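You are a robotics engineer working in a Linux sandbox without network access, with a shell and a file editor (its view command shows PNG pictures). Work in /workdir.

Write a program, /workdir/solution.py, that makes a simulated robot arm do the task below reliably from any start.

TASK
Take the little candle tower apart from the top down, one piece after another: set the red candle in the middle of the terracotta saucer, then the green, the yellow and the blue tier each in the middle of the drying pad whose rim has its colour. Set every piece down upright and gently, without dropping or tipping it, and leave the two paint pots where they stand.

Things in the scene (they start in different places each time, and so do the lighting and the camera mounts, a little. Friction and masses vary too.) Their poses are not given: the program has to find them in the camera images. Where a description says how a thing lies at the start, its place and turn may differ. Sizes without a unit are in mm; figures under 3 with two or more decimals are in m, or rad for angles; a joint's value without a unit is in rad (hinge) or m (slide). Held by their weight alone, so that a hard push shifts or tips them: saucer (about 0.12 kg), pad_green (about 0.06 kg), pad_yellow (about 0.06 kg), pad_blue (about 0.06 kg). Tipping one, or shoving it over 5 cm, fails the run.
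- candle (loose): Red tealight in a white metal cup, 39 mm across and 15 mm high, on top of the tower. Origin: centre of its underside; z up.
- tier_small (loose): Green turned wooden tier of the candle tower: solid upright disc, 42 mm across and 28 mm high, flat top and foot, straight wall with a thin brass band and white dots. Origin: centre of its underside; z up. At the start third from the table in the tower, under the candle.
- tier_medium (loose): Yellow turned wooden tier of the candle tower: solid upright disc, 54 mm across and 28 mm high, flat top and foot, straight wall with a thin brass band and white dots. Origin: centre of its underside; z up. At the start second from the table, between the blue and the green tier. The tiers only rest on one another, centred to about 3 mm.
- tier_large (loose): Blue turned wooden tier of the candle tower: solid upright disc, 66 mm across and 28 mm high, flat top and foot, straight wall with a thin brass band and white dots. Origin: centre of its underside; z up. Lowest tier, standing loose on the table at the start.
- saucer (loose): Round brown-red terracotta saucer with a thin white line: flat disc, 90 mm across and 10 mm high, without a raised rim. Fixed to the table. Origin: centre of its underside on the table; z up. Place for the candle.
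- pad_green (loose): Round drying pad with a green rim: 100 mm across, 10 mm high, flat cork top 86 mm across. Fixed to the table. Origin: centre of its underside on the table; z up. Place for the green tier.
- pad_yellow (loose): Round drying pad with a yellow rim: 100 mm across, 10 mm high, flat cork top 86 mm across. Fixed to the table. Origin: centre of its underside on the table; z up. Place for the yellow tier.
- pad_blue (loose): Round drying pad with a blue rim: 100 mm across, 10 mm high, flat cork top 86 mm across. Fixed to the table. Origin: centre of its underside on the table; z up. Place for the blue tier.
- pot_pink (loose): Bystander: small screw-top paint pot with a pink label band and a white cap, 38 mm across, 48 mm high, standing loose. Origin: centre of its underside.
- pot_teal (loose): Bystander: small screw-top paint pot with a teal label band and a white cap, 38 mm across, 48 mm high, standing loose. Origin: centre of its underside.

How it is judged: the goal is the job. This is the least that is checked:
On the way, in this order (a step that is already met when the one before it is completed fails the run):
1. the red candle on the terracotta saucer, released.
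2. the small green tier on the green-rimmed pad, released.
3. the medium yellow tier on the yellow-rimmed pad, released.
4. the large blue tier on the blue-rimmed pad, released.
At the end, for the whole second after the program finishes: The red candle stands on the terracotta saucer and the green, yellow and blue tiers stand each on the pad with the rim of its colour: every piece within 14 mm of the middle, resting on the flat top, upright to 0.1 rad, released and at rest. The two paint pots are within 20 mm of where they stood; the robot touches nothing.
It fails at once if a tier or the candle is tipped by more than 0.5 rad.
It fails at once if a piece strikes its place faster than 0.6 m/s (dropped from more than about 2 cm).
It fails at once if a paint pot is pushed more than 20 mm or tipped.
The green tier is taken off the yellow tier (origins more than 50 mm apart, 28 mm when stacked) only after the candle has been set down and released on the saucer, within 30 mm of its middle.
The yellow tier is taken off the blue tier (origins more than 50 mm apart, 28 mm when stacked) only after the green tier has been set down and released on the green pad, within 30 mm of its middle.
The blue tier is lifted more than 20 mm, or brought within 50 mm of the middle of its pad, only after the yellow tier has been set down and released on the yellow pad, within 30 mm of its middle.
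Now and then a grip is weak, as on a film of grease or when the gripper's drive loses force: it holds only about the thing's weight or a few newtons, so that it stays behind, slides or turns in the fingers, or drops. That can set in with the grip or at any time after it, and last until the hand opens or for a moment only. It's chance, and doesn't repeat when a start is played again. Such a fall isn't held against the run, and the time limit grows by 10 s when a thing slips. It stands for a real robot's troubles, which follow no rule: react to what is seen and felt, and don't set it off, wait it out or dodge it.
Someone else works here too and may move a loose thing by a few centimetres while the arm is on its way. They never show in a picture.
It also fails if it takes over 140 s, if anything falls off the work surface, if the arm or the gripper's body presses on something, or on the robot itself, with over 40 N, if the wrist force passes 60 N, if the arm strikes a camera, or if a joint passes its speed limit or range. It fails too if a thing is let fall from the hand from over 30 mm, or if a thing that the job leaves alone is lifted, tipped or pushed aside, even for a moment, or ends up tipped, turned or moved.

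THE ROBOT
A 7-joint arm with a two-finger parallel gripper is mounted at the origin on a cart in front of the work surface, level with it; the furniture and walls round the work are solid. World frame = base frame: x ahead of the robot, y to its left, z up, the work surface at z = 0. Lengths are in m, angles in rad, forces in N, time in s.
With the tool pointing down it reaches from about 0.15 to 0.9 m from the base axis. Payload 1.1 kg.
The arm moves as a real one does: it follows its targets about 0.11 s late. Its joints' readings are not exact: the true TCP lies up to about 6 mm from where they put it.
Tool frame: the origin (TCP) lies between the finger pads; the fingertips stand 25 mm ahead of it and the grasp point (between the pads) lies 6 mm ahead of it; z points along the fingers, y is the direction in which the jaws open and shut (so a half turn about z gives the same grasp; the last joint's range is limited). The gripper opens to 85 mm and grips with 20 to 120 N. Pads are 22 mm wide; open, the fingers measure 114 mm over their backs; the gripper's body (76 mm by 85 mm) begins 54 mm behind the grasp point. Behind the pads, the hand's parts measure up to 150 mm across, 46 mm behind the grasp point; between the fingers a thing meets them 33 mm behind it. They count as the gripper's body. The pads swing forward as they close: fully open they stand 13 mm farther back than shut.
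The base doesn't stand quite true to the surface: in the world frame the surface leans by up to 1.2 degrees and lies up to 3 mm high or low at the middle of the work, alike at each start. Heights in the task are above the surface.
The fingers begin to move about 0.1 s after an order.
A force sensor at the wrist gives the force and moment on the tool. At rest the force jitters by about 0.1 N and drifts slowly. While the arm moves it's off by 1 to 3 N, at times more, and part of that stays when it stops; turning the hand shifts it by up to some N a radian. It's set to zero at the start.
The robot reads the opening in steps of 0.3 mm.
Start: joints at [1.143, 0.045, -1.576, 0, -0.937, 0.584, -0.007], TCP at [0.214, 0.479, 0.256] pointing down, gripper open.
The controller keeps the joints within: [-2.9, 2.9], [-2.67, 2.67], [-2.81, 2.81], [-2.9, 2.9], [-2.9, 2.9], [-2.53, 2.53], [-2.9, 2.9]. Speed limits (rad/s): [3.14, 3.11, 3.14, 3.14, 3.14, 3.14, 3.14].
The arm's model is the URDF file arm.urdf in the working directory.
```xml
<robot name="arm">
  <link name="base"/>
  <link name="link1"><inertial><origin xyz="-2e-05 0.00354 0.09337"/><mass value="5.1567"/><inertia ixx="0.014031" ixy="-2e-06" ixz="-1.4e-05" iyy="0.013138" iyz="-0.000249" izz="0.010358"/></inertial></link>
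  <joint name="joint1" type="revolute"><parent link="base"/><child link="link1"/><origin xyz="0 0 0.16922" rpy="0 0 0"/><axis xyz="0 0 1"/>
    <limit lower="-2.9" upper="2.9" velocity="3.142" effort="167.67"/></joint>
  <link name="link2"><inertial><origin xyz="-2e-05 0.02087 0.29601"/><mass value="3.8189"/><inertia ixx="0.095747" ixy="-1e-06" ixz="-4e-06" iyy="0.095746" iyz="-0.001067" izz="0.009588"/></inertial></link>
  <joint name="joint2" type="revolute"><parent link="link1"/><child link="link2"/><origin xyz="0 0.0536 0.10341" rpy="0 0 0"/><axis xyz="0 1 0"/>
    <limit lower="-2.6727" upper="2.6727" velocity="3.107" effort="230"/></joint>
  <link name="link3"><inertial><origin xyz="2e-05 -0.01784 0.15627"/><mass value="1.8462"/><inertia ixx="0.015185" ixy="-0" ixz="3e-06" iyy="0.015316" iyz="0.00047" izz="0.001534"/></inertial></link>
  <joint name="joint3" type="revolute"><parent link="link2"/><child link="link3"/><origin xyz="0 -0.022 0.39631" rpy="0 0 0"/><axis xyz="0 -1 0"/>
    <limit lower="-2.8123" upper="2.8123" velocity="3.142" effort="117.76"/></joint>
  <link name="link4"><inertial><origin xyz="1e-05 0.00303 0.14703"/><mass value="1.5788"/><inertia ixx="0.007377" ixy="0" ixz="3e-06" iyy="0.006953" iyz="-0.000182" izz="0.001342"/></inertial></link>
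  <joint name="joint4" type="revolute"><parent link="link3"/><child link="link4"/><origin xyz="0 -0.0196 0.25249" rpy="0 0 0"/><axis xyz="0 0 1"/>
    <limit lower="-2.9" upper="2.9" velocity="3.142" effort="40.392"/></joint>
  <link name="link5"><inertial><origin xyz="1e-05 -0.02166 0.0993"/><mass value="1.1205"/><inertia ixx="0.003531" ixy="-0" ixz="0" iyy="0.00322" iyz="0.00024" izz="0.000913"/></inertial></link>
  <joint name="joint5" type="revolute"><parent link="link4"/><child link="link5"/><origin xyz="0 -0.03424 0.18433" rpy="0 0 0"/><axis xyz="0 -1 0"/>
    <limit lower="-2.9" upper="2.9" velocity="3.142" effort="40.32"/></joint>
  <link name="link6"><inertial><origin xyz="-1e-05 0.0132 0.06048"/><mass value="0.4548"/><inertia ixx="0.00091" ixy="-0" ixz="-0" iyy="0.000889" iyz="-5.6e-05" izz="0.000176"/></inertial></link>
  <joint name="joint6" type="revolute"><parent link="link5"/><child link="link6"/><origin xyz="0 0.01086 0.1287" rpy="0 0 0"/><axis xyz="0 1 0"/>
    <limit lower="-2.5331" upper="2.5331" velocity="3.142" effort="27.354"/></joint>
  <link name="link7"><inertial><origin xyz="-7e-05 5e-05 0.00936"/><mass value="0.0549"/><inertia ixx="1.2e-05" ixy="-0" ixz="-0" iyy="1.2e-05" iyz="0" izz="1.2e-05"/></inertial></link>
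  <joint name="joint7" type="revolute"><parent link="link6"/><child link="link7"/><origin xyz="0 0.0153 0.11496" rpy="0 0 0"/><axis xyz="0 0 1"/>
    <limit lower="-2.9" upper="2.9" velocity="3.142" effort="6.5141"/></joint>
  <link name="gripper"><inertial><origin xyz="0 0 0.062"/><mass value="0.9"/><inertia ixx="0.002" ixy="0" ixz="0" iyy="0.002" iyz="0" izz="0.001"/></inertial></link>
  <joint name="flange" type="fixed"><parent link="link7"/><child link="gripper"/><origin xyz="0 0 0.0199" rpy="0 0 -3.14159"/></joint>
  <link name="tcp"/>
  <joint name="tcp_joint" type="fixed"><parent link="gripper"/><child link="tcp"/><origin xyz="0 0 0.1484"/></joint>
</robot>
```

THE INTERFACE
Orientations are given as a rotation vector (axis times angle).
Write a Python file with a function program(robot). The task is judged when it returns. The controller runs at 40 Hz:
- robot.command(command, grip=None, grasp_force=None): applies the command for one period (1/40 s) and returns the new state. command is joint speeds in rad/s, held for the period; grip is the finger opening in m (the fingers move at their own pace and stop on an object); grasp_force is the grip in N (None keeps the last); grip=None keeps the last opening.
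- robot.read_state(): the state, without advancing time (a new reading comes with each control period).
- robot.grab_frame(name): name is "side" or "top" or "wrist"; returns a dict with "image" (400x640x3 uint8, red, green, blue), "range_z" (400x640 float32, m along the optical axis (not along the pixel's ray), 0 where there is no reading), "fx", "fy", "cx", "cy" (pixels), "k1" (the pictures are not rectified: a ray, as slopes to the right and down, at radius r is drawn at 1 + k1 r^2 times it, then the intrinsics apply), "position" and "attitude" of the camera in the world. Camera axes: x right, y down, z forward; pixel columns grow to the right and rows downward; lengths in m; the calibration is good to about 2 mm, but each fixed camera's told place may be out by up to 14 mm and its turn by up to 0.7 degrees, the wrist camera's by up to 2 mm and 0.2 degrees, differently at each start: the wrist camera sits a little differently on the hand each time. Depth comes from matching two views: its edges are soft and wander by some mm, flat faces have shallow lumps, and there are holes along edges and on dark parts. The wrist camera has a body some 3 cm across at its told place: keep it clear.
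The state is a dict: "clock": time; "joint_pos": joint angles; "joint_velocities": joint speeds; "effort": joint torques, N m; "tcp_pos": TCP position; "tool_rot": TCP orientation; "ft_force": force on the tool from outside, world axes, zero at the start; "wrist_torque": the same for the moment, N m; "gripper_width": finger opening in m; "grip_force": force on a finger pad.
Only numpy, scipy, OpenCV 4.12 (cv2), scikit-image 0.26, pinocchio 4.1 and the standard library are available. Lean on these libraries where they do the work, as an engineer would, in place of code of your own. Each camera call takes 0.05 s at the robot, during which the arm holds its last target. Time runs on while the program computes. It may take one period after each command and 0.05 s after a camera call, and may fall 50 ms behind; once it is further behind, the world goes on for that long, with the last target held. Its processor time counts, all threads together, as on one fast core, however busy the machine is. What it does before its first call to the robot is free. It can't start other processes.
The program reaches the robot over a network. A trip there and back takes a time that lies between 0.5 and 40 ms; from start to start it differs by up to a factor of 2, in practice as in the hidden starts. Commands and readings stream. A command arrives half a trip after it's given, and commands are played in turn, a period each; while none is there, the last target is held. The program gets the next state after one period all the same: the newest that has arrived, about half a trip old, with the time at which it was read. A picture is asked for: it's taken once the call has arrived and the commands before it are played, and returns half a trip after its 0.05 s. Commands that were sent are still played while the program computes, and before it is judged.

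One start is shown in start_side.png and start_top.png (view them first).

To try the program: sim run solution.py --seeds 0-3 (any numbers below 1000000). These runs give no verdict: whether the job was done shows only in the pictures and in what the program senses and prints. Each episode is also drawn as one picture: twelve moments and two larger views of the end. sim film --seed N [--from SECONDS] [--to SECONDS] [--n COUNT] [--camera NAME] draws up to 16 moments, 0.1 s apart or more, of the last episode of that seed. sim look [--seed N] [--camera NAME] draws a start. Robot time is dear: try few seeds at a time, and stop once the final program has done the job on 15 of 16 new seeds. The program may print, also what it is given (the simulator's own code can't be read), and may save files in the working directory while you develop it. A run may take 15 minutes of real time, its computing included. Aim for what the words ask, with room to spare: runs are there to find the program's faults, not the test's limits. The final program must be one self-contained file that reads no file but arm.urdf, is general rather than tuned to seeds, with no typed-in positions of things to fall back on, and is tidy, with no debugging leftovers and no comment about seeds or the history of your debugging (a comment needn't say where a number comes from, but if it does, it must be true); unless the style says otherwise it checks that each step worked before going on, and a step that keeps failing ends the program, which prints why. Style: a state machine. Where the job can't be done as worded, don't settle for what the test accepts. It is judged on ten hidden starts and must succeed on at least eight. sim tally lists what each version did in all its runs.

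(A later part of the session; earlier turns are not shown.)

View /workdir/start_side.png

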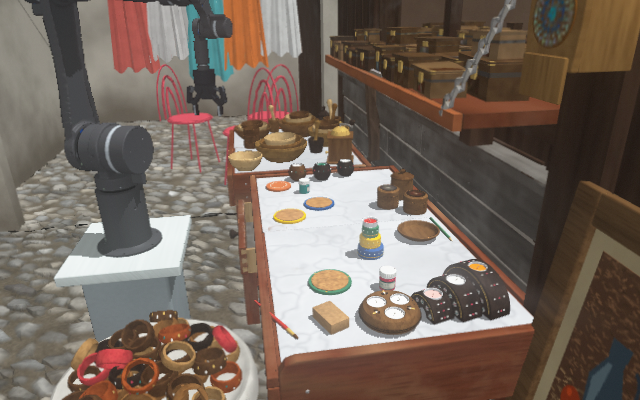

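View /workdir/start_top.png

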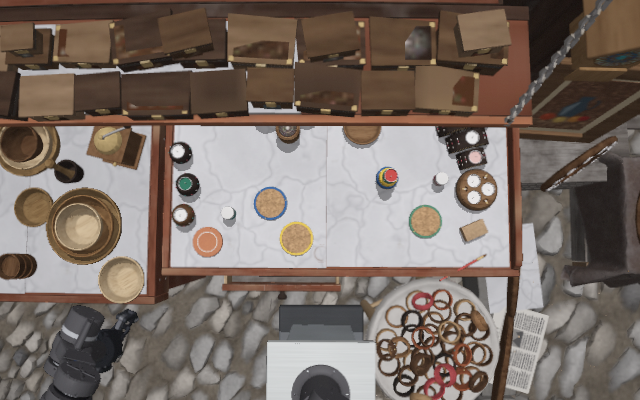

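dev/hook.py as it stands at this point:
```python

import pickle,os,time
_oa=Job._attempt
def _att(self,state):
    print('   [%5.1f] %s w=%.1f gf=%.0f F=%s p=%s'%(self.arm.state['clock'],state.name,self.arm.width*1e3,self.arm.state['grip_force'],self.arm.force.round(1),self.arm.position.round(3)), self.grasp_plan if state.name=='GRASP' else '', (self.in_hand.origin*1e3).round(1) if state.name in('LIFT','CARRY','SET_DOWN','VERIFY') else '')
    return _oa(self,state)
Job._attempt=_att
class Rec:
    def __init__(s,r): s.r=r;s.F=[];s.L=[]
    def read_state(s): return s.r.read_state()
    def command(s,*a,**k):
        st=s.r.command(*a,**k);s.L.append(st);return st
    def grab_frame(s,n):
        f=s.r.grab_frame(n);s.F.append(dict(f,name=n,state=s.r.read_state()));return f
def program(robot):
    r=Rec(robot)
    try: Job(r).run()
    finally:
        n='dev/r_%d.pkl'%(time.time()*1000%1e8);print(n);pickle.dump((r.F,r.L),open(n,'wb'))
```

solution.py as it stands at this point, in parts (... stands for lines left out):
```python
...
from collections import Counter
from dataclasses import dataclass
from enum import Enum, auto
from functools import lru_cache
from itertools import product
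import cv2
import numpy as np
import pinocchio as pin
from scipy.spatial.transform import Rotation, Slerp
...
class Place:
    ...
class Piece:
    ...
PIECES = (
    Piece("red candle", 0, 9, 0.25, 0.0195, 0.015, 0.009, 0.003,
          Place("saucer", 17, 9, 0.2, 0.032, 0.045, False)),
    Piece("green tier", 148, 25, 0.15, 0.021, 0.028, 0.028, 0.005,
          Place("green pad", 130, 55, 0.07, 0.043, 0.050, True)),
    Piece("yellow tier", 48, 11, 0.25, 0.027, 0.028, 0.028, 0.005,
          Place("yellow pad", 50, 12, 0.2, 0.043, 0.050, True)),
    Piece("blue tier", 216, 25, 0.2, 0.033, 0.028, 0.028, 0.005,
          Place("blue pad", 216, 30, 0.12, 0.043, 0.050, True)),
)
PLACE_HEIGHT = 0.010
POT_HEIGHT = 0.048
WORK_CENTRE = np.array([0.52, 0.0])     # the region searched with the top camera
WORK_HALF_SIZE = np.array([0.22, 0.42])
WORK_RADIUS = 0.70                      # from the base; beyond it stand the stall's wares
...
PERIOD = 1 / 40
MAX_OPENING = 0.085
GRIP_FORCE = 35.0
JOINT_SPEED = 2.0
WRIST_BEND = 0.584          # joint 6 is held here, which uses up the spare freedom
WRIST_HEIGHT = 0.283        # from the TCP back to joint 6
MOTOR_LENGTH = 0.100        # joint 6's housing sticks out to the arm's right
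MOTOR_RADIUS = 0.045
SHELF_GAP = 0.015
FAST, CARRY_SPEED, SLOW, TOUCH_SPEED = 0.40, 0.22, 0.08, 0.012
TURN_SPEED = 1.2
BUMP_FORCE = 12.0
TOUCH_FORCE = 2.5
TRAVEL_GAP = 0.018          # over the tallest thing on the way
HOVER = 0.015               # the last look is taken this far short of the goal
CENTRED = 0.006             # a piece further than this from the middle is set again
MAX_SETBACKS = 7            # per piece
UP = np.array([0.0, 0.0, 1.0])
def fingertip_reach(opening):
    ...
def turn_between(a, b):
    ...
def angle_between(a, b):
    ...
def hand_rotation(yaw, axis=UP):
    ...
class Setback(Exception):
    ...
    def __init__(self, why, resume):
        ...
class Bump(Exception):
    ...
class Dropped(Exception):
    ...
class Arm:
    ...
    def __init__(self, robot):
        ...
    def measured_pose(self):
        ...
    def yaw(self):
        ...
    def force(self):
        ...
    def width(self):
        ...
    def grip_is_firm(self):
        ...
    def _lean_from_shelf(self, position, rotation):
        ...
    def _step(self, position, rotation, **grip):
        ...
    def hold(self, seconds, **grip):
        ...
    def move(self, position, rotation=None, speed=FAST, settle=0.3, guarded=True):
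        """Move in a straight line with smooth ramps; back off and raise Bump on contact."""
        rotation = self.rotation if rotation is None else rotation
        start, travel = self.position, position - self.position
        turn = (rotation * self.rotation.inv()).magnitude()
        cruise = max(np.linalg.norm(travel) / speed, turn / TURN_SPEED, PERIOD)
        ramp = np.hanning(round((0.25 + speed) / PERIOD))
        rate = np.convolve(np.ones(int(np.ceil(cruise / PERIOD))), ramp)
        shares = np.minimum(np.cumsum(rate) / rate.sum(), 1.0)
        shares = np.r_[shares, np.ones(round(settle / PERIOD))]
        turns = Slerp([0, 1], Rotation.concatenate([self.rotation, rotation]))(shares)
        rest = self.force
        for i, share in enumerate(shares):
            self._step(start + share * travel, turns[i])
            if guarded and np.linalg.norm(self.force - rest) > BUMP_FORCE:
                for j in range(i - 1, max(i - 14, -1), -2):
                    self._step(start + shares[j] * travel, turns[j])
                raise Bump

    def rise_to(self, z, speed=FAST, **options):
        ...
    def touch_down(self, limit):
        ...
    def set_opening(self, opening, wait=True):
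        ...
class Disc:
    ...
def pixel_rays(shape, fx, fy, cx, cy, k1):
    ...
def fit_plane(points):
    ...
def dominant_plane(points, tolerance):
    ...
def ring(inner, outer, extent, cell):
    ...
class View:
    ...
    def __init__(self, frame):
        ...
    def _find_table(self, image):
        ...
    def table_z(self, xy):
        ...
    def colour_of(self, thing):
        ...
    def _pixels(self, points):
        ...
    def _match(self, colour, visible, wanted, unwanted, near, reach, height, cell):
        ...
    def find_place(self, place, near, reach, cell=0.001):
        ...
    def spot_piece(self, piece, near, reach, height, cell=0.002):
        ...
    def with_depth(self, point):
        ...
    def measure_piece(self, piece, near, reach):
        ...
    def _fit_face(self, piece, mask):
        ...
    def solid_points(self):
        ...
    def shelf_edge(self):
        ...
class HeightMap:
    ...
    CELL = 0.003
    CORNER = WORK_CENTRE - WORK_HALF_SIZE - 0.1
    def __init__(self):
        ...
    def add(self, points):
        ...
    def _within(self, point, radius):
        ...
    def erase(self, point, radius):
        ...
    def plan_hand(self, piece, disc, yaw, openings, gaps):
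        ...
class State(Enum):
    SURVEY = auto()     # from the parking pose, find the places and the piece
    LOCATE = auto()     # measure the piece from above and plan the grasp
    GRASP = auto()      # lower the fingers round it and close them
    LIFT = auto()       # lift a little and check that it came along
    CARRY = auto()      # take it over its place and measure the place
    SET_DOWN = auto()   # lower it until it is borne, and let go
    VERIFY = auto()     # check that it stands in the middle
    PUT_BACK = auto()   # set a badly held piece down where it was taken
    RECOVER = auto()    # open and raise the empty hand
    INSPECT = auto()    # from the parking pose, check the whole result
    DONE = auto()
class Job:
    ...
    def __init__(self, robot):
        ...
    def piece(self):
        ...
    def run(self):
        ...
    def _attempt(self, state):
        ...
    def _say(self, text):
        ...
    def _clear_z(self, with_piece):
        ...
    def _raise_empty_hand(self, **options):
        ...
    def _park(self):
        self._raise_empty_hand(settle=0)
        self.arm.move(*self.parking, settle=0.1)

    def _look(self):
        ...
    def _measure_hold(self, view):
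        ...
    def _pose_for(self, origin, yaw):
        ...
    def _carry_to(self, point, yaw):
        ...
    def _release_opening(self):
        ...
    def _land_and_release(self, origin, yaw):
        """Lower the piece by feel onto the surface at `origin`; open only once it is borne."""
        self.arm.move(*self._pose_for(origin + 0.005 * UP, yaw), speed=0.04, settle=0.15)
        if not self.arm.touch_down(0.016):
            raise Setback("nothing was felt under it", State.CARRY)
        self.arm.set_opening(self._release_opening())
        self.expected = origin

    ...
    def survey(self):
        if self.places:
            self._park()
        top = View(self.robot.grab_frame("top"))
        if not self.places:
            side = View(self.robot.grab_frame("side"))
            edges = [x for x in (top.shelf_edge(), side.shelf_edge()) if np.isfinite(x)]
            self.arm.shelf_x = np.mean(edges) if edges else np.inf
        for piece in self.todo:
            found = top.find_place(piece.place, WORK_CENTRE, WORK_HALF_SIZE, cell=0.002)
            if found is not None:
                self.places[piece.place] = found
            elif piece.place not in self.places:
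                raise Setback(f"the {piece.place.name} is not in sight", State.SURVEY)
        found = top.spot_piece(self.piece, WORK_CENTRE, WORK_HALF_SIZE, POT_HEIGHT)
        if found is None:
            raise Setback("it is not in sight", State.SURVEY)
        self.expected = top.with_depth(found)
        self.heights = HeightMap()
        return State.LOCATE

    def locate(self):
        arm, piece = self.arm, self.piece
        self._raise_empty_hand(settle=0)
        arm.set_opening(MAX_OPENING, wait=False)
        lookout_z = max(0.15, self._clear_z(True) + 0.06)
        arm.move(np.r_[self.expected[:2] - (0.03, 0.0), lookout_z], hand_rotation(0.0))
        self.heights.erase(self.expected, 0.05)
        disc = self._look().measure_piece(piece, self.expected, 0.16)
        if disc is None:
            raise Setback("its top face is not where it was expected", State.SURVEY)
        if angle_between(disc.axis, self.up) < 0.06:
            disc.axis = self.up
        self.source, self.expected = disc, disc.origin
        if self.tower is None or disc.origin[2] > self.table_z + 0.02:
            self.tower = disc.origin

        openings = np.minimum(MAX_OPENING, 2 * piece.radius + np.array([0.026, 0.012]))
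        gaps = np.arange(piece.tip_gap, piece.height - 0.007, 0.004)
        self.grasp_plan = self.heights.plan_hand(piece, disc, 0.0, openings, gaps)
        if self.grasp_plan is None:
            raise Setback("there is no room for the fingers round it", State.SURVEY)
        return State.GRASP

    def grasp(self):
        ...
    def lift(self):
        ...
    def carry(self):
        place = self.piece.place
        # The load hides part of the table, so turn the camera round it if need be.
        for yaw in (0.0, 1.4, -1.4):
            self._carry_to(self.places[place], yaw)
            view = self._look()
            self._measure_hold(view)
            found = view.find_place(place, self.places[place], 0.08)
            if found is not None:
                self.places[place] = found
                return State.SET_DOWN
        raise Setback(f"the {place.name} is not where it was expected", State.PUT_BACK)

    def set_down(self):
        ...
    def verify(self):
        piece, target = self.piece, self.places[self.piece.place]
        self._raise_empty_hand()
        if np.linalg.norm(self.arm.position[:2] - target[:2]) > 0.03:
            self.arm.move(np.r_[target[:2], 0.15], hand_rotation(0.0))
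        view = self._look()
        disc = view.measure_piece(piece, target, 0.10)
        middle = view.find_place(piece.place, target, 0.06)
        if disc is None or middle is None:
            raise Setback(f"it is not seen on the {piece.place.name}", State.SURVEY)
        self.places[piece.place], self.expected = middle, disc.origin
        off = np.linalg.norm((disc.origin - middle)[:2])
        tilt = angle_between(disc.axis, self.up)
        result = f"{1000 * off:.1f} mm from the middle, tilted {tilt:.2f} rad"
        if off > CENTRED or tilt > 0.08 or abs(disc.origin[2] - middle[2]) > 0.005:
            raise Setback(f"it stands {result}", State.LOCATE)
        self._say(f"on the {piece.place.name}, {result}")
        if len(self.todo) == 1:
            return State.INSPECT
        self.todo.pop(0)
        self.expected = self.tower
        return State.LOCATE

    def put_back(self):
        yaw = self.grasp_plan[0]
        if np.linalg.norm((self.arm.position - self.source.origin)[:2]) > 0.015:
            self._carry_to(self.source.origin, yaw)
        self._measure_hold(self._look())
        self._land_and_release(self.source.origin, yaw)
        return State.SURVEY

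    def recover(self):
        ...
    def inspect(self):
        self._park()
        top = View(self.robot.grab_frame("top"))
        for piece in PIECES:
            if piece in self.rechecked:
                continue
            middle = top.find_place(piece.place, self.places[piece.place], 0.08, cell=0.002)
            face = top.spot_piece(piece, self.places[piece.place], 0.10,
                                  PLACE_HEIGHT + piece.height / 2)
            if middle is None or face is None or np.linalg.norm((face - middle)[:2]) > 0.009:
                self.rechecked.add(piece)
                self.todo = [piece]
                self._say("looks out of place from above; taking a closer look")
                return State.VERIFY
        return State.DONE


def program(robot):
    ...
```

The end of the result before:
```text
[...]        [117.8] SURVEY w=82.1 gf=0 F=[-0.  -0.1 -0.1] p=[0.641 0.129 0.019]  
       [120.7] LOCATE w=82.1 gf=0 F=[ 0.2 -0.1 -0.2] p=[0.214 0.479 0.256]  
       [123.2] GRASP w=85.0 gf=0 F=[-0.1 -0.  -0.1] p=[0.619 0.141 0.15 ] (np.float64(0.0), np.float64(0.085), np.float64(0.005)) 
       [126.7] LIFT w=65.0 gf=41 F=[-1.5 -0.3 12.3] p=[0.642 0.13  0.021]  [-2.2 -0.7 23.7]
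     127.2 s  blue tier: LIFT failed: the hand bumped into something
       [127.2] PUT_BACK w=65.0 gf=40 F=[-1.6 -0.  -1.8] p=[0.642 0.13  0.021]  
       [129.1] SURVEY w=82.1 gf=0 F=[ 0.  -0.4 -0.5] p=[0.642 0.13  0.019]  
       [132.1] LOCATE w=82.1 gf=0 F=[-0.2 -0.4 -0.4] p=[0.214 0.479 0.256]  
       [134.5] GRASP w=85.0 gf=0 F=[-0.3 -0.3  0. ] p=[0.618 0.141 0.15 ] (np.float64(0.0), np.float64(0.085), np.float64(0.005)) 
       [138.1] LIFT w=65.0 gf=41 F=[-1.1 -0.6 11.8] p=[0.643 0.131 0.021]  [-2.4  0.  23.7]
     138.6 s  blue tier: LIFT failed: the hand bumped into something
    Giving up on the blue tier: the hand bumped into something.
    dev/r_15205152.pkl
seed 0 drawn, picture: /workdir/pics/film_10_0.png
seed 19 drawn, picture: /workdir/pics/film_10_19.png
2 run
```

```bash
cd /workdir; rm dev/r_*.pkl; python - <<'E'
s=open('solution.py').read()
s=s.replace('''        rest = self.force
        for i, share''','''        least = np.inf
        for i, share''').replace('''            if guarded and np.linalg.norm(self.force - rest) > BUMP_FORCE:
''','''            load = np.linalg.norm(self.force)
            least = min(least, load)
            if guarded and load > least + BUMP_FORCE:
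''')
s=s.replace('''        self._land_and_release(self.source.origin, yaw)
        return State.SURVEY''','''        self._land_and_release(self.source.origin, yaw)
        return State.LOCATE if self.piece.place in self.places else State.SURVEY''')
s=s.replace('''        raise Setback(f"the {place.name} is not where it was expected", State.PUT_BACK)''','''        del self.places[place]
        raise Setback(f"the {place.name} is not where it was expected", State.PUT_BACK)''')
s=s.replace('''        if self.places:
            self._park()
        top = View(self.robot.grab_frame("top"))
        if not self.places:
''','''        self._park()
        top = View(self.robot.grab_frame("top"))
        if np.isinf(self.arm.shelf_x):
''').replace('''        self._raise_empty_hand(settle=0)
        self.arm.move(*self.parking, settle=0.1)''','''        if not np.allclose(self.arm.position, self.parking[0]):
            self._raise_empty_hand(settle=0)
            self.arm.move(*self.parking, settle=0.1)''')
s=s.replace('''        piece, target = self.piece, self.places[self.piece.place]
        self._raise_empty_hand()''','''        piece, target = self.piece, self.places[self.piece.place]
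        self._raise_empty_hand()''')
s=s.replace('''            raise Setback("nothing was felt under it", State.CARRY)''','''            resume = State.CARRY if self.piece.place in self.places else State.PUT_BACK
            raise Setback("nothing was felt under it", resume)''')
open('solution.py','w').write(s)
h=open('dev/hook.py').read()
h=h.replace("(r.F,r.L)","([dict(f,range_z=(np.clip(f['range_z'],0,3)*2e4).astype('u2')) for f in r.F[-40:]],r.L)")
h=h.replace("    print('   [","    if state.name in('GRASP','LIFT','SET_DOWN','VERIFY'): print('   [").replace("self.grasp_plan if","np.round(self.grasp_plan,3) if")
open('dev/hook.py','w').write(h)
E
cat solution.py dev/hook.py > dev/dbg.py; sim run dev/dbg.py --seeds 0,14,16,17
```

```text
seed 0: ran (67.78 s, 0.34 s of it while the program computed)
  peaks (forces smoothed over 0.04 s; joint_speed as a share of its limit): {'wrist_N': 18.78, 'joint_speed': 0.33}
  printed:
       [  3.0] GRASP w=85.0 gf=0 F=[ 0.8 -0.8  0.1] p=[ 0.489 -0.173  0.177] [0.    0.065 0.003] 
       [  6.2] LIFT w=36.0 gf=33 F=[-1.2  0.4 14.6] p=[ 0.519 -0.174  0.112]  [-0.2 -0.5 27.2]
       [ 10.1] SET_DOWN w=35.7 gf=35 F=[ 1.2 -1.1 -0.3] p=[0.59  0.245 0.134]  [-0.7  1.1 27.4]
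       [ 14.4] VERIFY w=55.1 gf=0 F=[ 0.8 -0.8  0.3] p=[0.584 0.25  0.035]  [-0.9  1.2 27.4]
      15.6 s  red candle: on the saucer, 0.8 mm from the middle, tilted 0.01 rad
       [ 17.8] GRASP w=85.0 gf=0 F=[ 0.7 -0.8 -0. ] p=[ 0.488 -0.174  0.163] [0.    0.068 0.005] 
       [ 21.2] LIFT w=40.9 gf=36 F=[ 0.4 -0.5 10.5] p=[ 0.519 -0.173  0.086]  [-0.8 -0.5 28.9]
       [ 23.8] SET_DOWN w=40.9 gf=35 F=[ 1.  -0.8 -0.3] p=[ 0.548 -0.303  0.107]  [ 0.   0.9 29. ]
       [ 27.6] VERIFY w=58.0 gf=0 F=[ 1.1 -0.7  0.1] p=[ 0.55  -0.306  0.04 ]  [-0.   0.4 28.9]
      28.8 s  green tier: on the green pad, 1.0 mm from the middle, tilted 0.00 rad
       [ 30.2] GRASP w=85.0 gf=0 F=[ 1.1 -0.9  0.2] p=[ 0.488 -0.174  0.15 ] [0.    0.08  0.005] 
       [ 33.7] LIFT w=52.8 gf=38 F=[-1.9  0.6 14.4] p=[ 0.517 -0.171  0.056]  [-0.6 -0.4 26.8]
       [ 36.4] SET_DOWN w=52.8 gf=37 F=[ 1.1 -1.  -0.3] p=[ 0.568 -0.041  0.097]  [ 0.2  0.6 26.9]
       [ 40.1] VERIFY w=69.9 gf=0 F=[ 1.  -0.9  0.1] p=[ 0.565 -0.039  0.036]  [ 0.2  0.7 26.8]
      41.2 s  yellow tier: on the yellow pad, 0.7 mm from the middle, tilted 0.00 rad
       [ 42.6] GRASP w=85.0 gf=0 F=[ 1.  -1.1  0.1] p=[ 0.487 -0.172  0.15 ] [0.    0.085 0.005] 
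       [ 46.2] LIFT w=65.0 gf=40 F=[-2.3  0.4 18.6] p=[ 0.517 -0.171  0.025]  [-0.4 -0.3 23.9]
      46.9 s  blue tier: LIFT failed: it is not held firmly
      48.9 s  blue tier: PUT_BACK failed: nothing was felt under it
      49.5 s  blue tier: CARRY failed: it slipped out of the fingers
       [ 51.7] GRASP w=85.0 gf=0 F=[ 1.1 -0.6  0.4] p=[ 0.488 -0.17   0.15 ] [0.    0.085 0.005] 
       [ 55.2] LIFT w=65.0 gf=40 F=[-2.2  0.7 18.8] p=[ 0.514 -0.17   0.025]  [-0.8 -0.7 23.9]
       [ 59.7] SET_DOWN w=65.0 gf=39 F=[ 1.6 -0.6 -0.4] p=[0.462 0.303 0.094]  [ 0.5  0.5 24. ]
       [ 63.5] VERIFY w=82.1 gf=0 F=[ 1.  -0.6  0.5] p=[0.453 0.307 0.033]  [-0.1  0.8 24. ]
      64.5 s  blue tier: on the blue pad, 1.0 mm from the middle, tilted 0.00 rad
    Done: every piece stands on its place.
    dev/r_15306032.pkl
seed 14: ran (58.62 s, 0.47 s of it while the program computed)
  peaks (forces smoothed over 0.04 s; joint_speed as a share of its limit): {'wrist_N': 17.94, 'joint_speed': 0.32}
  printed:
       [  2.3] GRASP w=85.0 gf=0 F=[-0.3  0.3  0.1] p=[0.489 0.197 0.177] [0.    0.065 0.003] 
       [  5.6] LIFT w=36.2 gf=34 F=[-1.8 -0.6 13.1] p=[0.526 0.189 0.109]  [-0.5 -0.2 27. ]
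       [  9.6] SET_DOWN w=36.0 gf=35 F=[-0.4  0.4 -0.1] p=[ 0.469 -0.253  0.13 ]  [-0.2  0.8 27.2]
       [ 13.8] VERIFY w=55.1 gf=0 F=[-0.1 -0.   0.1] p=[ 0.474 -0.266  0.037]  [-0.6  0.9 27.2]
      15.1 s  red candle: on the saucer, 1.1 mm from the middle, tilted 0.01 rad
       [ 17.2] GRASP w=85.0 gf=0 F=[ 0.1  0.2 -0. ] p=[0.495 0.189 0.165] [0.    0.068 0.005] 
       [ 20.7] LIFT w=40.9 gf=36 F=[-0.2  0.4 10. ] p=[0.525 0.19  0.083]  [-0.4 -0.3 28.6]
       [ 24.1] SET_DOWN w=40.9 gf=35 F=[ 0.   0.4 -0.5] p=[ 0.602 -0.123  0.103]  [ 0.5  0.5 28.7]
       [ 28.0] VERIFY w=58.0 gf=0 F=[ 0.1  0.2 -0. ] p=[ 0.608 -0.135  0.037]  [ 0.3  0.4 28.7]
      29.2 s  green tier: on the green pad, 1.4 mm from the middle, tilted 0.01 rad
       [ 31.1] GRASP w=85.0 gf=0 F=[-0.3  0.4  0.4] p=[0.495 0.19  0.15 ] [0.2   0.08  0.005] 
       [ 34.7] LIFT w=52.8 gf=38 F=[-1.5 -1.  13.3] p=[0.526 0.192 0.053]  [-0.2 -0.2 26.6]
       [ 37.5] SET_DOWN w=52.8 gf=37 F=[-0.1  0.1 -0.5] p=[0.509 0.023 0.093]  [ 0.6  0.5 26.6]
       [ 41.3] VERIFY w=69.9 gf=0 F=[ 0.1  0.2 -0.1] p=[0.515 0.013 0.035]  [ 0.5  0.6 26.6]
      42.3 s  yellow tier: on the yellow pad, 0.6 mm from the middle, tilted 0.00 rad
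       [ 43.8] GRASP w=85.0 gf=0 F=[ 0.1  0.2 -0.3] p=[0.496 0.191 0.15 ] [0.4   0.085 0.005] 
       [ 47.4] LIFT w=65.0 gf=40 F=[-2.8 -1.5 18. ] p=[0.526 0.192 0.022]  [-0.3 -0.8 23.8]
       [ 50.2] SET_DOWN w=65.0 gf=39 F=[ 0.1  0.1 -0.6] p=[0.627 0.151 0.09 ]  [ 0.6  0.5 23.8]
       [ 53.8] VERIFY w=82.1 gf=0 F=[-0.   0.2 -0.1] p=[0.633 0.142 0.033]  [ 0.8  0.4 23.9]
      54.8 s  blue tier: on the blue pad, 0.5 mm from the middle, tilted 0.00 rad
    Done: every piece stands on its place.
    dev/r_15295800.pkl
seed 16: ran (66.5 s, 0.5 s of it while the program computed)
  peaks (forces smoothed over 0.04 s; joint_speed as a share of its limit): {'wrist_N': 13.07, 'joint_speed': 0.33}; upsets: ['saucer was moved 20 mm at 1.2 s']
  printed:
       [  2.5] GRASP w=85.0 gf=0 F=[-0.7  0.5 -0. ] p=[0.586 0.196 0.177] [0.    0.065 0.003] 
       [  5.8] LIFT w=36.0 gf=34 F=[-2.4 -0.1  9.7] p=[0.626 0.213 0.11 ]  [-2.6  0.  27. ]
       [  8.8] SET_DOWN w=36.0 gf=35 F=[-0.4  0.4 -0.5] p=[0.409 0.238 0.131]  [-2.8  0.2 27.1]
       [ 13.1] VERIFY w=55.1 gf=0 F=[-0.5  0.4 -0.1] p=[0.436 0.249 0.037]  [-2.8  0.1 27.2]
      14.3 s  red candle: on the saucer, 0.2 mm from the middle, tilted 0.01 rad
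       [ 15.8] GRASP w=85.0 gf=0 F=[-0.9  0.5  0.3] p=[0.595 0.212 0.165] [0.    0.068 0.005] 
       [ 19.2] LIFT w=40.9 gf=36 F=[-1.4  0.2  7.6] p=[0.626 0.211 0.084]  [-2.8  0.  28.6]
      19.9 s  green tier: LIFT failed: it is not held firmly
       [ 23.6] GRASP w=85.0 gf=0 F=[-0.4  0.4 -0.2] p=[0.595 0.211 0.163] [0.    0.068 0.005] 
       [ 27.1] LIFT w=40.9 gf=36 F=[-1.4  0.2  7.3] p=[0.627 0.212 0.084]  [-2.7 -0.2 28.7]
       [ 30.2] SET_DOWN w=40.9 gf=35 F=[-0.8  0.3 -0.3] p=[ 0.59  -0.044  0.104]  [-2.5 -0.4 28.7]
       [ 34.1] VERIFY w=58.0 gf=0 F=[-0.9  0.1  0.2] p=[ 0.602 -0.029  0.038]  [-1.9 -0.2 28.8]
      35.3 s  green tier: on the green pad, 1.3 mm from the middle, tilted 0.01 rad
       [ 37.0] GRASP w=85.0 gf=0 F=[-0.8  0.5  0.1] p=[0.596 0.211 0.15 ] [0.    0.08  0.005] 
       [ 40.5] LIFT w=52.8 gf=39 F=[-1.6  0.5  9.8] p=[0.627 0.212 0.053]  [-2.9 -0.1 26.6]
       [ 43.3] SET_DOWN w=52.8 gf=38 F=[-0.6  0.5 -0.1] p=[0.54  0.08  0.094]  [-2.7 -0.5 26.7]
       [ 47.1] VERIFY w=69.9 gf=0 F=[-0.6  0.6  0.3] p=[0.551 0.096 0.036]  [-2.2 -0.2 26.7]
      48.2 s  yellow tier: on the yellow pad, 0.7 mm from the middle, tilted 0.00 rad
       [ 49.6] GRASP w=85.0 gf=0 F=[-0.8  0.4  0.1] p=[0.596 0.212 0.15 ] [0.    0.085 0.005] 
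       [ 53.2] LIFT w=65.0 gf=41 F=[-2.7  1.1 12.9] p=[0.625 0.211 0.023]  [-2.2  0.3 23.9]
       [ 57.5] SET_DOWN w=65.0 gf=40 F=[-0.8  0.5 -0.8] p=[ 0.476 -0.21   0.091]  [-1.1 -0.3 24. ]
       [ 61.3] VERIFY w=82.1 gf=0 F=[-0.8  0.4  0.2] p=[ 0.488 -0.197  0.035]  [-1.1 -0.5 24. ]
      62.3 s  blue tier: on the blue pad, 1.5 mm from the middle, tilted 0.00 rad
    Done: every piece stands on its place.
    dev/r_15309083.pkl
seed 17: ran (57.73 s, 0.5 s of it while the program computed)
  peaks (forces smoothed over 0.04 s; joint_speed as a share of its limit): {'wrist_N': 17.76, 'joint_speed': 0.31}
  printed:
       [  2.5] GRASP w=85.0 gf=0 F=[0.3 0.  0.2] p=[0.419 0.076 0.177] [0.    0.065 0.003] 
       [  5.8] LIFT w=36.0 gf=33 F=[-2.  -0.7 15.1] p=[0.469 0.068 0.111]  [-0.5 -0.4 26.9]
       [  8.6] SET_DOWN w=36.0 gf=35 F=[ 0.5 -0.1 -0.2] p=[ 0.559 -0.107  0.132]  [-1.3  0.4 27.2]
       [ 12.9] VERIFY w=55.1 gf=0 F=[ 0.5 -0.2  0.5] p=[ 0.58  -0.113  0.036]  [-0.9  0.2 27.2]
      14.2 s  red candle: on the saucer, 1.0 mm from the middle, tilted 0.00 rad
       [ 15.8] GRASP w=85.0 gf=0 F=[ 0.6 -0.4  0.2] p=[0.438 0.067 0.165] [0.    0.068 0.005] 
       [ 19.2] LIFT w=40.9 gf=36 F=[-1.1 -0.4 11.1] p=[0.468 0.069 0.085]  [ 0.  -0.5 28.5]
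       [ 22.8] SET_DOWN w=40.9 gf=35 F=[ 0.1  0.1 -0.1] p=[ 0.402 -0.266  0.105]  [ 0.5 -0.3 28.6]
       [ 26.7] VERIFY w=58.0 gf=0 F=[ 0.5 -0.1  0.2] p=[ 0.424 -0.274  0.041]  [ 0.6 -0.3 28.6]
      27.9 s  green tier: on the green pad, 0.5 mm from the middle, tilted 0.01 rad
       [ 29.8] GRASP w=85.0 gf=0 F=[ 0.8 -0.3  0.4] p=[0.438 0.068 0.15 ] [0.    0.08  0.005] 
       [ 33.3] LIFT w=52.8 gf=38 F=[-2.8  0.1 17.1] p=[0.468 0.071 0.055]  [-0.8  0.  26.6]
       [ 36.3] SET_DOWN w=52.8 gf=37 F=[ 0.3 -0.3 -0.5] p=[0.458 0.264 0.095]  [ 0.4 -0.3 26.7]
       [ 40.0] VERIFY w=69.9 gf=0 F=[ 0.1 -0.   0.2] p=[0.475 0.257 0.035]  [-0.  -0.2 26.6]
      41.1 s  yellow tier: on the yellow pad, 0.7 mm from the middle, tilted 0.00 rad
       [ 42.6] GRASP w=85.0 gf=0 F=[0.8 0.4 0.3] p=[0.438 0.07  0.15 ] [0.    0.085 0.005] 
       [ 46.2] LIFT w=65.0 gf=39 F=[-1.  -0.4 18.3] p=[0.468 0.07  0.024]  [-0.6 -0.9 23.7]
       [ 49.3] SET_DOWN w=65.0 gf=39 F=[ 0.3  0.  -0.4] p=[0.592 0.202 0.093]  [ 0.1 -0.4 23.9]
       [ 53.1] VERIFY w=82.1 gf=0 F=[0.3 0.2 0.6] p=[0.609 0.197 0.032]  [ 0.4 -0.4 23.9]
      54.1 s  blue tier: on the blue pad, 0.7 mm from the middle, tilted 0.00 rad
    Done: every piece stands on its place.
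    dev/r_15296755.pkl
seed 0 drawn, picture: /workdir/pics/film_14_0.png
seed 14 drawn, picture: /workdir/pics/film_14_14.png
seed 16 drawn, picture: /workdir/pics/film_14_16.png
seed 17 drawn, picture: /workdir/pics/film_14_17.png
4 run
```

View /workdir/pics/film_14_0.png

```bash
cd /workdir; cat > dev/t3.py <<'E'
import sys;sys.path.insert(0,'/workdir')
from solution import *
import pickle
np.set_printoptions(precision=1,suppress=True)
F,L=pickle.load(open(sys.argv[1],'rb'));a,b=float(sys.argv[2]),float(sys.argv[3])
for s in L[::int(sys.argv[4])]:
    if a<s['clock']<b: print('%.2f'%s['clock'],s['tcp_pos']*1e3,s['ft_force'],'w %.1f gf %.1f'%(s['gripper_width']*1e3,s['grip_force']))
E
python dev/t3.py dev/r_15306032.pkl 45.4 49.8 4; echo; python dev/t3.py dev/r_15309083.pkl 19 22 4; echo;  python dev/t3.py dev/r_15309083.pkl 58 62 3; sim tally
```

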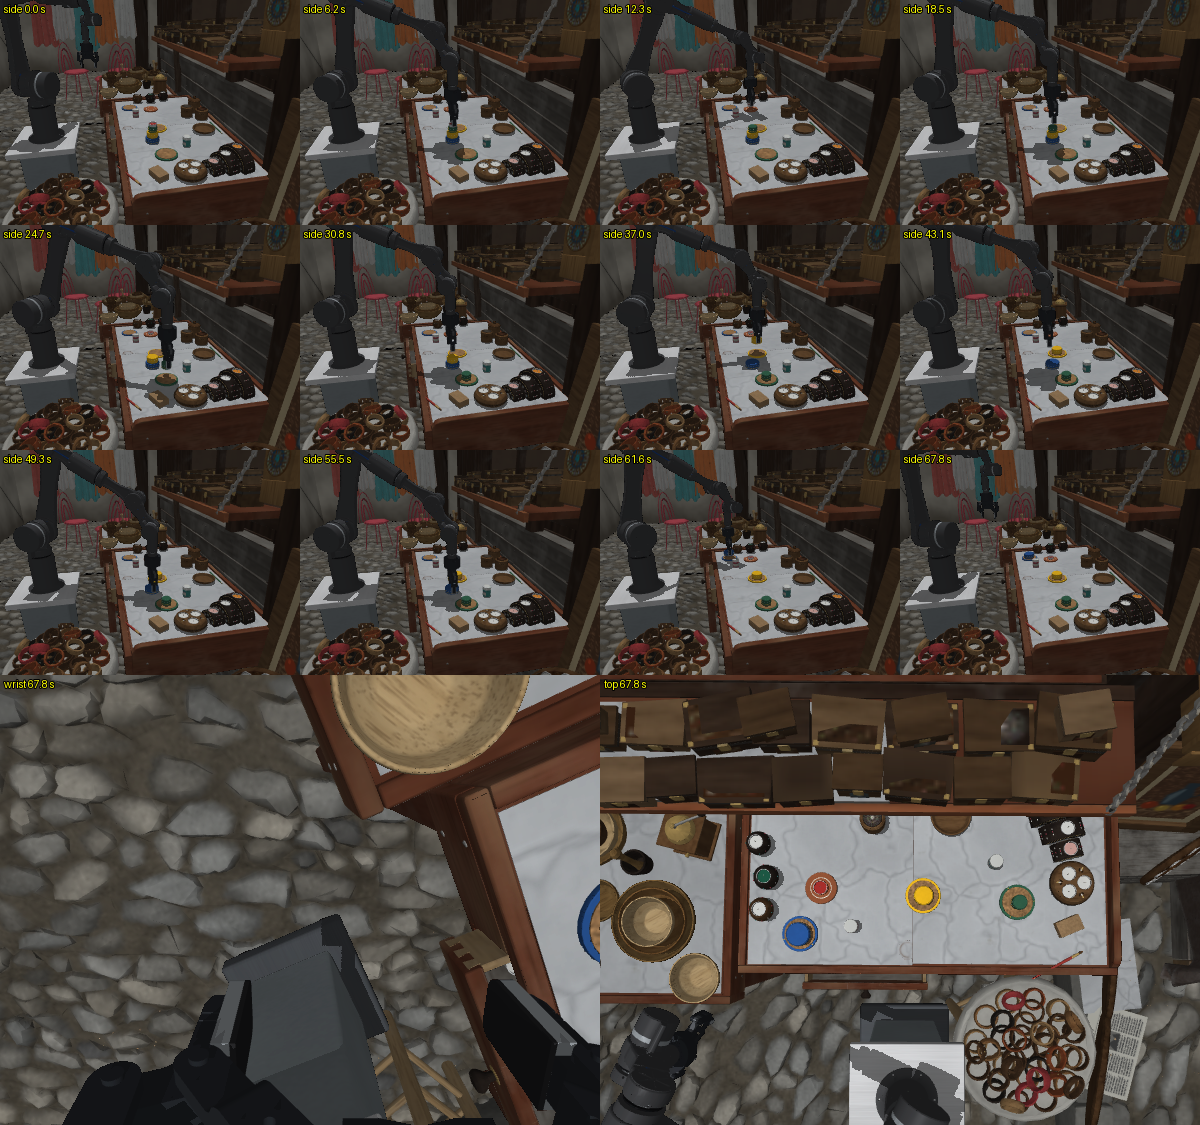

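```text
45.43 [ 516.8 -170.7   26.3] [ 0.6 -1.4 -0.4] w 85.0 gf 0.0
45.53 [ 516.9 -170.7   25.4] [ 0.8 -1.1  0.2] w 85.0 gf 0.0
45.63 [ 517.1 -170.8   25.5] [ 1.2 -0.6  0.4] w 85.0 gf 0.0
45.73 [ 517.1 -170.8   25.5] [ 1.  -0.7  0.4] w 85.0 gf 0.0
45.90 [ 517.1 -170.8   25.5] [ 1.2 -0.8  0.1] w 85.0 gf 0.0
46.00 [ 517.1 -170.8   25.5] [ 1.  -0.9  0.1] w 75.1 gf 0.0
46.10 [ 517.5 -171.    25.7] [-1.9  1.1 21.8] w 65.0 gf 40.4
46.20 [ 517.5 -170.9   25.8] [-2.3  0.3 18.6] w 65.0 gf 40.0
46.30 [ 517.4 -170.9   25.5] [ 0.8 -0.9 -1.3] w 65.0 gf 32.4
46.40 [ 517.4 -170.9   25.6] [ 1.5 -0.7  0.4] w 65.8 gf 5.3
46.50 [ 514.5 -170.    26.3] [ 0.8 -0.1 -2.4] w 65.8 gf 4.4
46.60 [ 514.  -169.8   32.4] [ 1.8 -1.8  0.2] w 65.8 gf 3.4
46.70 [ 516.4 -170.7   38.5] [ 0.4 -0.1  0. ] w 65.8 gf 2.9
46.80 [ 517.1 -170.9   40.3] [ 0.9 -0.7 -0.3] w 65.5 gf 4.4
47.03 [ 516.8 -170.8   40.3] [ 1.1 -0.6 -0.5] w 65.5 gf 4.5
47.13 [ 516.9 -170.8   40.4] [ 1.  -0.7 -0.5] w 65.5 gf 4.5
47.23 [ 517.  -170.8   40.8] [ 0.9 -0.6 -0.8] w 65.5 gf 4.5
47.33 [ 518.  -170.5   42.7] [ 1.3 -0.8 -0.5] w 65.5 gf 4.5
47.43 [ 519.9 -170.4   45.3] [ 1.6 -0.8 -0.2] w 65.2 gf 4.5
47.53 [ 520.5 -170.3   46.1] [ 1.1 -1.4 -0.6] w 65.2 gf 4.5
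47.63 [ 520.4 -170.3   46.1] [ 1.  -1.  -0.1] w 65.2 gf 4.5
47.73 [ 520.4 -170.3   46.1] [ 0.9 -1.  -0.1] w 65.2 gf 4.5
47.83 [ 520.4 -170.3   46.1] [ 0.6 -0.8 -0.2] w 65.2 gf 4.5
47.93 [ 521.6 -170.7   46.3] [ 1.7 -0.4 -0.1] w 65.2 gf 4.4
48.03 [ 522.7 -171.    45.7] [ 1.5 -0.4  1.3] w 65.0 gf 5.6
48.13 [ 522.2 -170.9   43.5] [ 1.4 -1.4  0.7] w 65.5 gf 4.4
48.23 [ 521.1 -170.5   40.9] [ 0.7 -1.6  0.4] w 65.5 gf 4.9
48.33 [ 520.5 -170.3   38.9] [ 1.6 -1.3  1.2] w 65.5 gf 4.6
48.43 [ 520.2 -170.2   37.3] [ 1.4 -1.1  0.2] w 65.8 gf 4.5
48.53 [ 520.1 -170.1   36. ] [ 0.4 -1.2  0.9] w 65.8 gf 4.5
48.63 [ 520.1 -170.1   34.7] [ 1.3 -1.9  0.8] w 65.8 gf 4.5
48.73 [ 520.1 -170.1   33.4] [ 1.2 -1.5  0.5] w 65.8 gf 4.5
48.83 [ 520.1 -170.1   32.2] [ 0.8 -1.3  0.7] w 65.8 gf 4.5
48.93 [ 520.1 -170.1   31. ] [ 1.4 -1.4  0.8] w 65.8 gf 4.5
49.03 [ 520.  -170.1   29.9] [ 1.6 -1.5  1.1] w 65.8 gf 4.5
49.13 [ 519.9 -170.    29.6] [ 1.1 -1.   0.6] w 65.8 gf 4.5
49.23 [ 518.  -169.4   29.8] [ 0.2  0.1 -1.3] w 65.8 gf 4.4
49.33 [ 515.2 -168.6   37.4] [1.  1.3 0.1] w 65.8 gf 3.0
49.43 [ 517.5 -169.4   53.5] [ 0.8 -1.4  1.4] w 60.6 gf 0.0
49.53 [ 519.  -170.    69.2] [ 0.3 -1.3  2.3] w 45.5 gf 0.0
49.63 [ 520.7 -170.6   77.3] [ 1.2 -0.6  1.1] w 46.1 gf 0.0
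49.73 [ 519.9 -170.4   77.7] [ 1.2 -0.8  0.8] w 60.9 gf 0.0

19.08 [626.1 211.6  84.2] [-1.5  0.1 13.2] w 40.9 gf 36.7
19.18 [626.2 211.7  84.2] [-1.4  0.3  7.6] w 40.9 gf 35.9
19.28 [626.2 211.6  84.2] [-1.7  0.4  7.8] w 40.9 gf 35.9
19.38 [626.2 211.6  84.2] [-1.3  0.2  7.7] w 40.9 gf 35.9
19.48 [625.8 211.5  84. ] [-0.1  0.9  0. ] w 41.5 gf 18.3
19.58 [623.1 210.4  85.4] [-0.2  0.  -1.3] w 41.8 gf 3.2
19.68 [624.1 210.7  92.4] [-1.   0.3 -0.3] w 40.6 gf 38.8
19.78 [625.9 211.3  97.6] [ 0.   0.7 -0.5] w 40.6 gf 38.8
19.88 [625.9 211.3  98.6] [-0.5  0.3 -0. ] w 40.6 gf 38.8
20.11 [625.7 211.2  98.6] [-0.7  0.4 -0.2] w 40.6 gf 38.8
20.21 [625.7 211.2  98.7] [-0.1  0.4 -0.6] w 40.6 gf 38.8
20.31 [625.8 211.2  98.8] [-0.6  0.3 -0.1] w 40.6 gf 38.8
20.41 [628.3 212.3  98.8] [-0.1  0.6  0. ] w 40.6 gf 38.9
20.51 [627.7 212.6  96.7] [-0.3  0.5 -0.3] w 40.6 gf 38.9
20.61 [627.  212.2  95.5] [-0.4  0.6 -0.3] w 40.6 gf 38.9
20.71 [627.  211.9  95.1] [-0.7  0.1 -0.3] w 40.6 gf 38.9
20.81 [627.1 211.8  94.7] [-0.4  0.2 -0.2] w 40.6 gf 38.9
20.91 [627.2 211.7  94. ] [-0.5 -0.1 -0.3] w 40.6 gf 38.9
21.01 [627.3 211.6  93.3] [-0.3  0.1 -0.3] w 40.6 gf 38.9
21.11 [627.1 211.6  91.5] [-0.7  0.4 -0.5] w 40.6 gf 38.9
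21.21 [626.8 211.5  89.5] [-0.9  0.8 -0.4] w 40.6 gf 38.9
21.31 [627.  211.5  88.1] [-2.2 -0.6  8.9] w 40.6 gf 39.8
21.41 [627.4 211.7  88.2] [-1.6 -0.3  7.8] w 40.6 gf 39.7
21.51 [627.4 211.6  88.2] [-1.9  0.1  7.6] w 40.6 gf 39.7
21.61 [627.4 211.7  88.2] [-1.5  0.2  7.6] w 40.6 gf 39.7
21.71 [627.  211.5  87.4] [-0.8  0.3  0.6] w 52.5 gf 0.0
21.81 [626.7 211.4  86.9] [-0.5  0.7  0.2] w 58.0 gf 0.0
21.91 [626.7 211.4  86.8] [-0.9  0.5  0. ] w 58.0 gf 0.0

58.05 [ 487.6 -197.    95.2] [-0.7  0.6 -0.5] w 65.0 gf 39.7
58.12 [ 488.5 -196.6   95.6] [-0.6  0.3 -0.6] w 65.0 gf 39.7
58.20 [ 488.3 -196.7   95.5] [-1.   0.5 -0.6] w 65.0 gf 39.7
58.27 [ 488.1 -196.7   94.9] [-1.2  0.1 -0.3] w 65.0 gf 39.7
58.35 [ 489.4 -197.4   93.6] [-0.4  1.   0.2] w 65.0 gf 39.7
58.42 [ 490.9 -198.1   89.6] [ 0.  -0.2  0.1] w 65.0 gf 39.7
58.50 [ 490.1 -197.9   82.9] [-0.3  0.2 -0.5] w 65.0 gf 39.7
58.58 [ 489.  -197.5   75.8] [-1.1  0.7 -0.8] w 65.0 gf 39.7
58.65 [ 488.5 -197.3   69.3] [-0.8  0.6 -0.8] w 65.0 gf 39.7
58.73 [ 488.3 -197.3   63.3] [-1.1  1.9 -0.7] w 65.0 gf 39.7
58.80 [ 488.  -197.3   58.1] [-1.2  0.6 -0.6] w 65.0 gf 39.7
58.88 [ 487.6 -197.2   54.9] [-1.5  0.2 -0.7] w 65.0 gf 39.7
58.95 [ 487.7 -197.2   54.1] [-0.8  0.5 -1. ] w 65.0 gf 39.7
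59.02 [ 488.1 -197.4   54.2] [-0.7  0.7 -0.7] w 65.0 gf 39.7
59.10 [ 488.1 -197.4   54.2] [-1.   0.6 -0.3] w 65.0 gf 39.7
59.17 [ 488.1 -197.4   54.2] [-0.7  0.7 -0.5] w 65.0 gf 39.7
59.32 [ 488.1 -197.4   54.2] [-0.7  0.4 -0.6] w 65.0 gf 39.7
59.39 [ 488.1 -197.4   54.2] [-1.   0.2 -0.7] w 65.0 gf 39.7
59.47 [ 488.6 -197.6   54.3] [-0.8  0.4 -0.6] w 65.0 gf 39.7
59.54 [ 489.  -197.8   53.3] [-0.5  0.2  0.1] w 65.0 gf 39.7
59.62 [ 489.  -197.8   50.9] [-0.6  0.  -0.4] w 65.0 gf 39.7
59.69 [ 488.4 -197.7   47.7] [ 0.4  0.7 -1.3] w 65.0 gf 39.7
59.77 [ 488.  -197.5   45.2] [-0.5  0.8 -1.6] w 65.0 gf 39.7
59.84 [ 487.8 -197.4   44.2] [-0.6  0.3 -0.5] w 65.0 gf 39.7
59.92 [ 488.  -197.5   44.1] [-0.9  0.4 -0.5] w 65.0 gf 39.7
59.99 [ 488.1 -197.6   44.1] [-0.7  0.4 -0.6] w 65.0 gf 39.7
60.07 [ 488.3 -197.8   44.2] [-0.7  0.6 -0.2] w 65.0 gf 39.7
60.14 [ 488.5 -198.    43.7] [-0.7  0.7 -0.7] w 65.0 gf 39.7
60.22 [ 488.4 -197.8   42.7] [-0.9  0.6 -1.1] w 65.0 gf 39.7
60.29 [ 488.3 -197.7   41.6] [-0.8  0.7 -0.6] w 65.0 gf 39.7
60.37 [ 488.1 -197.5   40.5] [-0.4  0.4 -1. ] w 65.0 gf 39.7
60.44 [ 488.1 -197.5   39.6] [-0.6  0.6 -0.6] w 65.0 gf 39.7
60.52 [ 488.2 -197.5   38.7] [-0.8  0.6 -0.4] w 65.0 gf 39.7
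60.59 [ 488.2 -197.5   37.8] [-0.8  0.5 -0.8] w 65.0 gf 39.7
60.67 [ 488.2 -197.5   37. ] [-0.7  0.3  0.1] w 65.0 gf 39.7
60.74 [ 488.5 -197.6   36.8] [-2.5  1.3 10.6] w 65.0 gf 40.8
60.82 [ 488.6 -197.7   36.8] [-2.4  1.3  9.2] w 65.0 gf 40.7
60.89 [ 488.6 -197.7   36.8] [-2.2  1.4  9.4] w 65.0 gf 40.7
60.97 [ 488.7 -197.7   36.8] [-2.2  1.6  9.3] w 65.0 gf 40.7
61.04 [ 488.6 -197.7   36.7] [-0.9  0.3  0.2] w 66.1 gf 0.1
61.12 [ 488.2 -197.5   36.3] [-0.6  0.4  0.2] w 76.3 gf 0.0
61.19 [ 488.  -197.4   36. ] [-0.9  0.4  0.2] w 81.8 gf 0.0
61.27 [ 488.  -197.4   36. ] [-0.7  0.5  0.2] w 82.1 gf 0.0
61.34 [ 488.  -197.4   36. ] [-0.7  0.6  0.1] w 82.1 gf 0.0
61.42 [ 488.  -197.4   36. ] [-0.6  0.3  0.3] w 82.1 gf 0.0
61.49 [ 488.  -197.4   35.9] [-0.7  0.5  0.3] w 82.1 gf 0.0
61.57 [ 486.  -196.5   35.8] [-0.8 -0.2 -0.4] w 82.1 gf 0.0
61.64 [ 482.9 -195.1   39.8] [-0.9  0.3 -1.7] w 82.1 gf 0.0
61.72 [ 483.1 -195.2   51. ] [ 0.2  0.6 -1.1] w 82.1 gf 0.0
61.79 [ 484.5 -195.8   65.5] [-0.6  0.5 -0.5] w 82.1 gf 0.0
61.87 [ 485.8 -196.3   78.9] [-1.5 -0.4  2.7] w 82.1 gf 0.0
61.94 [ 486.7 -196.7   88.3] [-1.5 -0.5  1.1] w 82.1 gf 0.0
version 1, dev/grab.py: 6 runs, on seeds 0-5; peak wrist force 0 N, highest fall 0 mm, largest shift of a thing to be left alone 0 mm
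version 2, dev/probe.py: 2 runs, on seeds 4,19; peak wrist force 13 N, highest fall 0 mm, largest shift of a thing to be left alone 0 mm
version 3, dev/dbg.py: 2 runs, on seeds 0,19; peak wrist force 15 N, highest fall 0 mm, largest shift of a thing to be left alone 0 mm
version 4, dev/dbg.py: 4 runs, on seeds 0,14,16-17; peak wrist force 19 N, highest fall 0 mm, largest shift of a thing to be left alone 0 mm
The program as it stands hasn't run.
```

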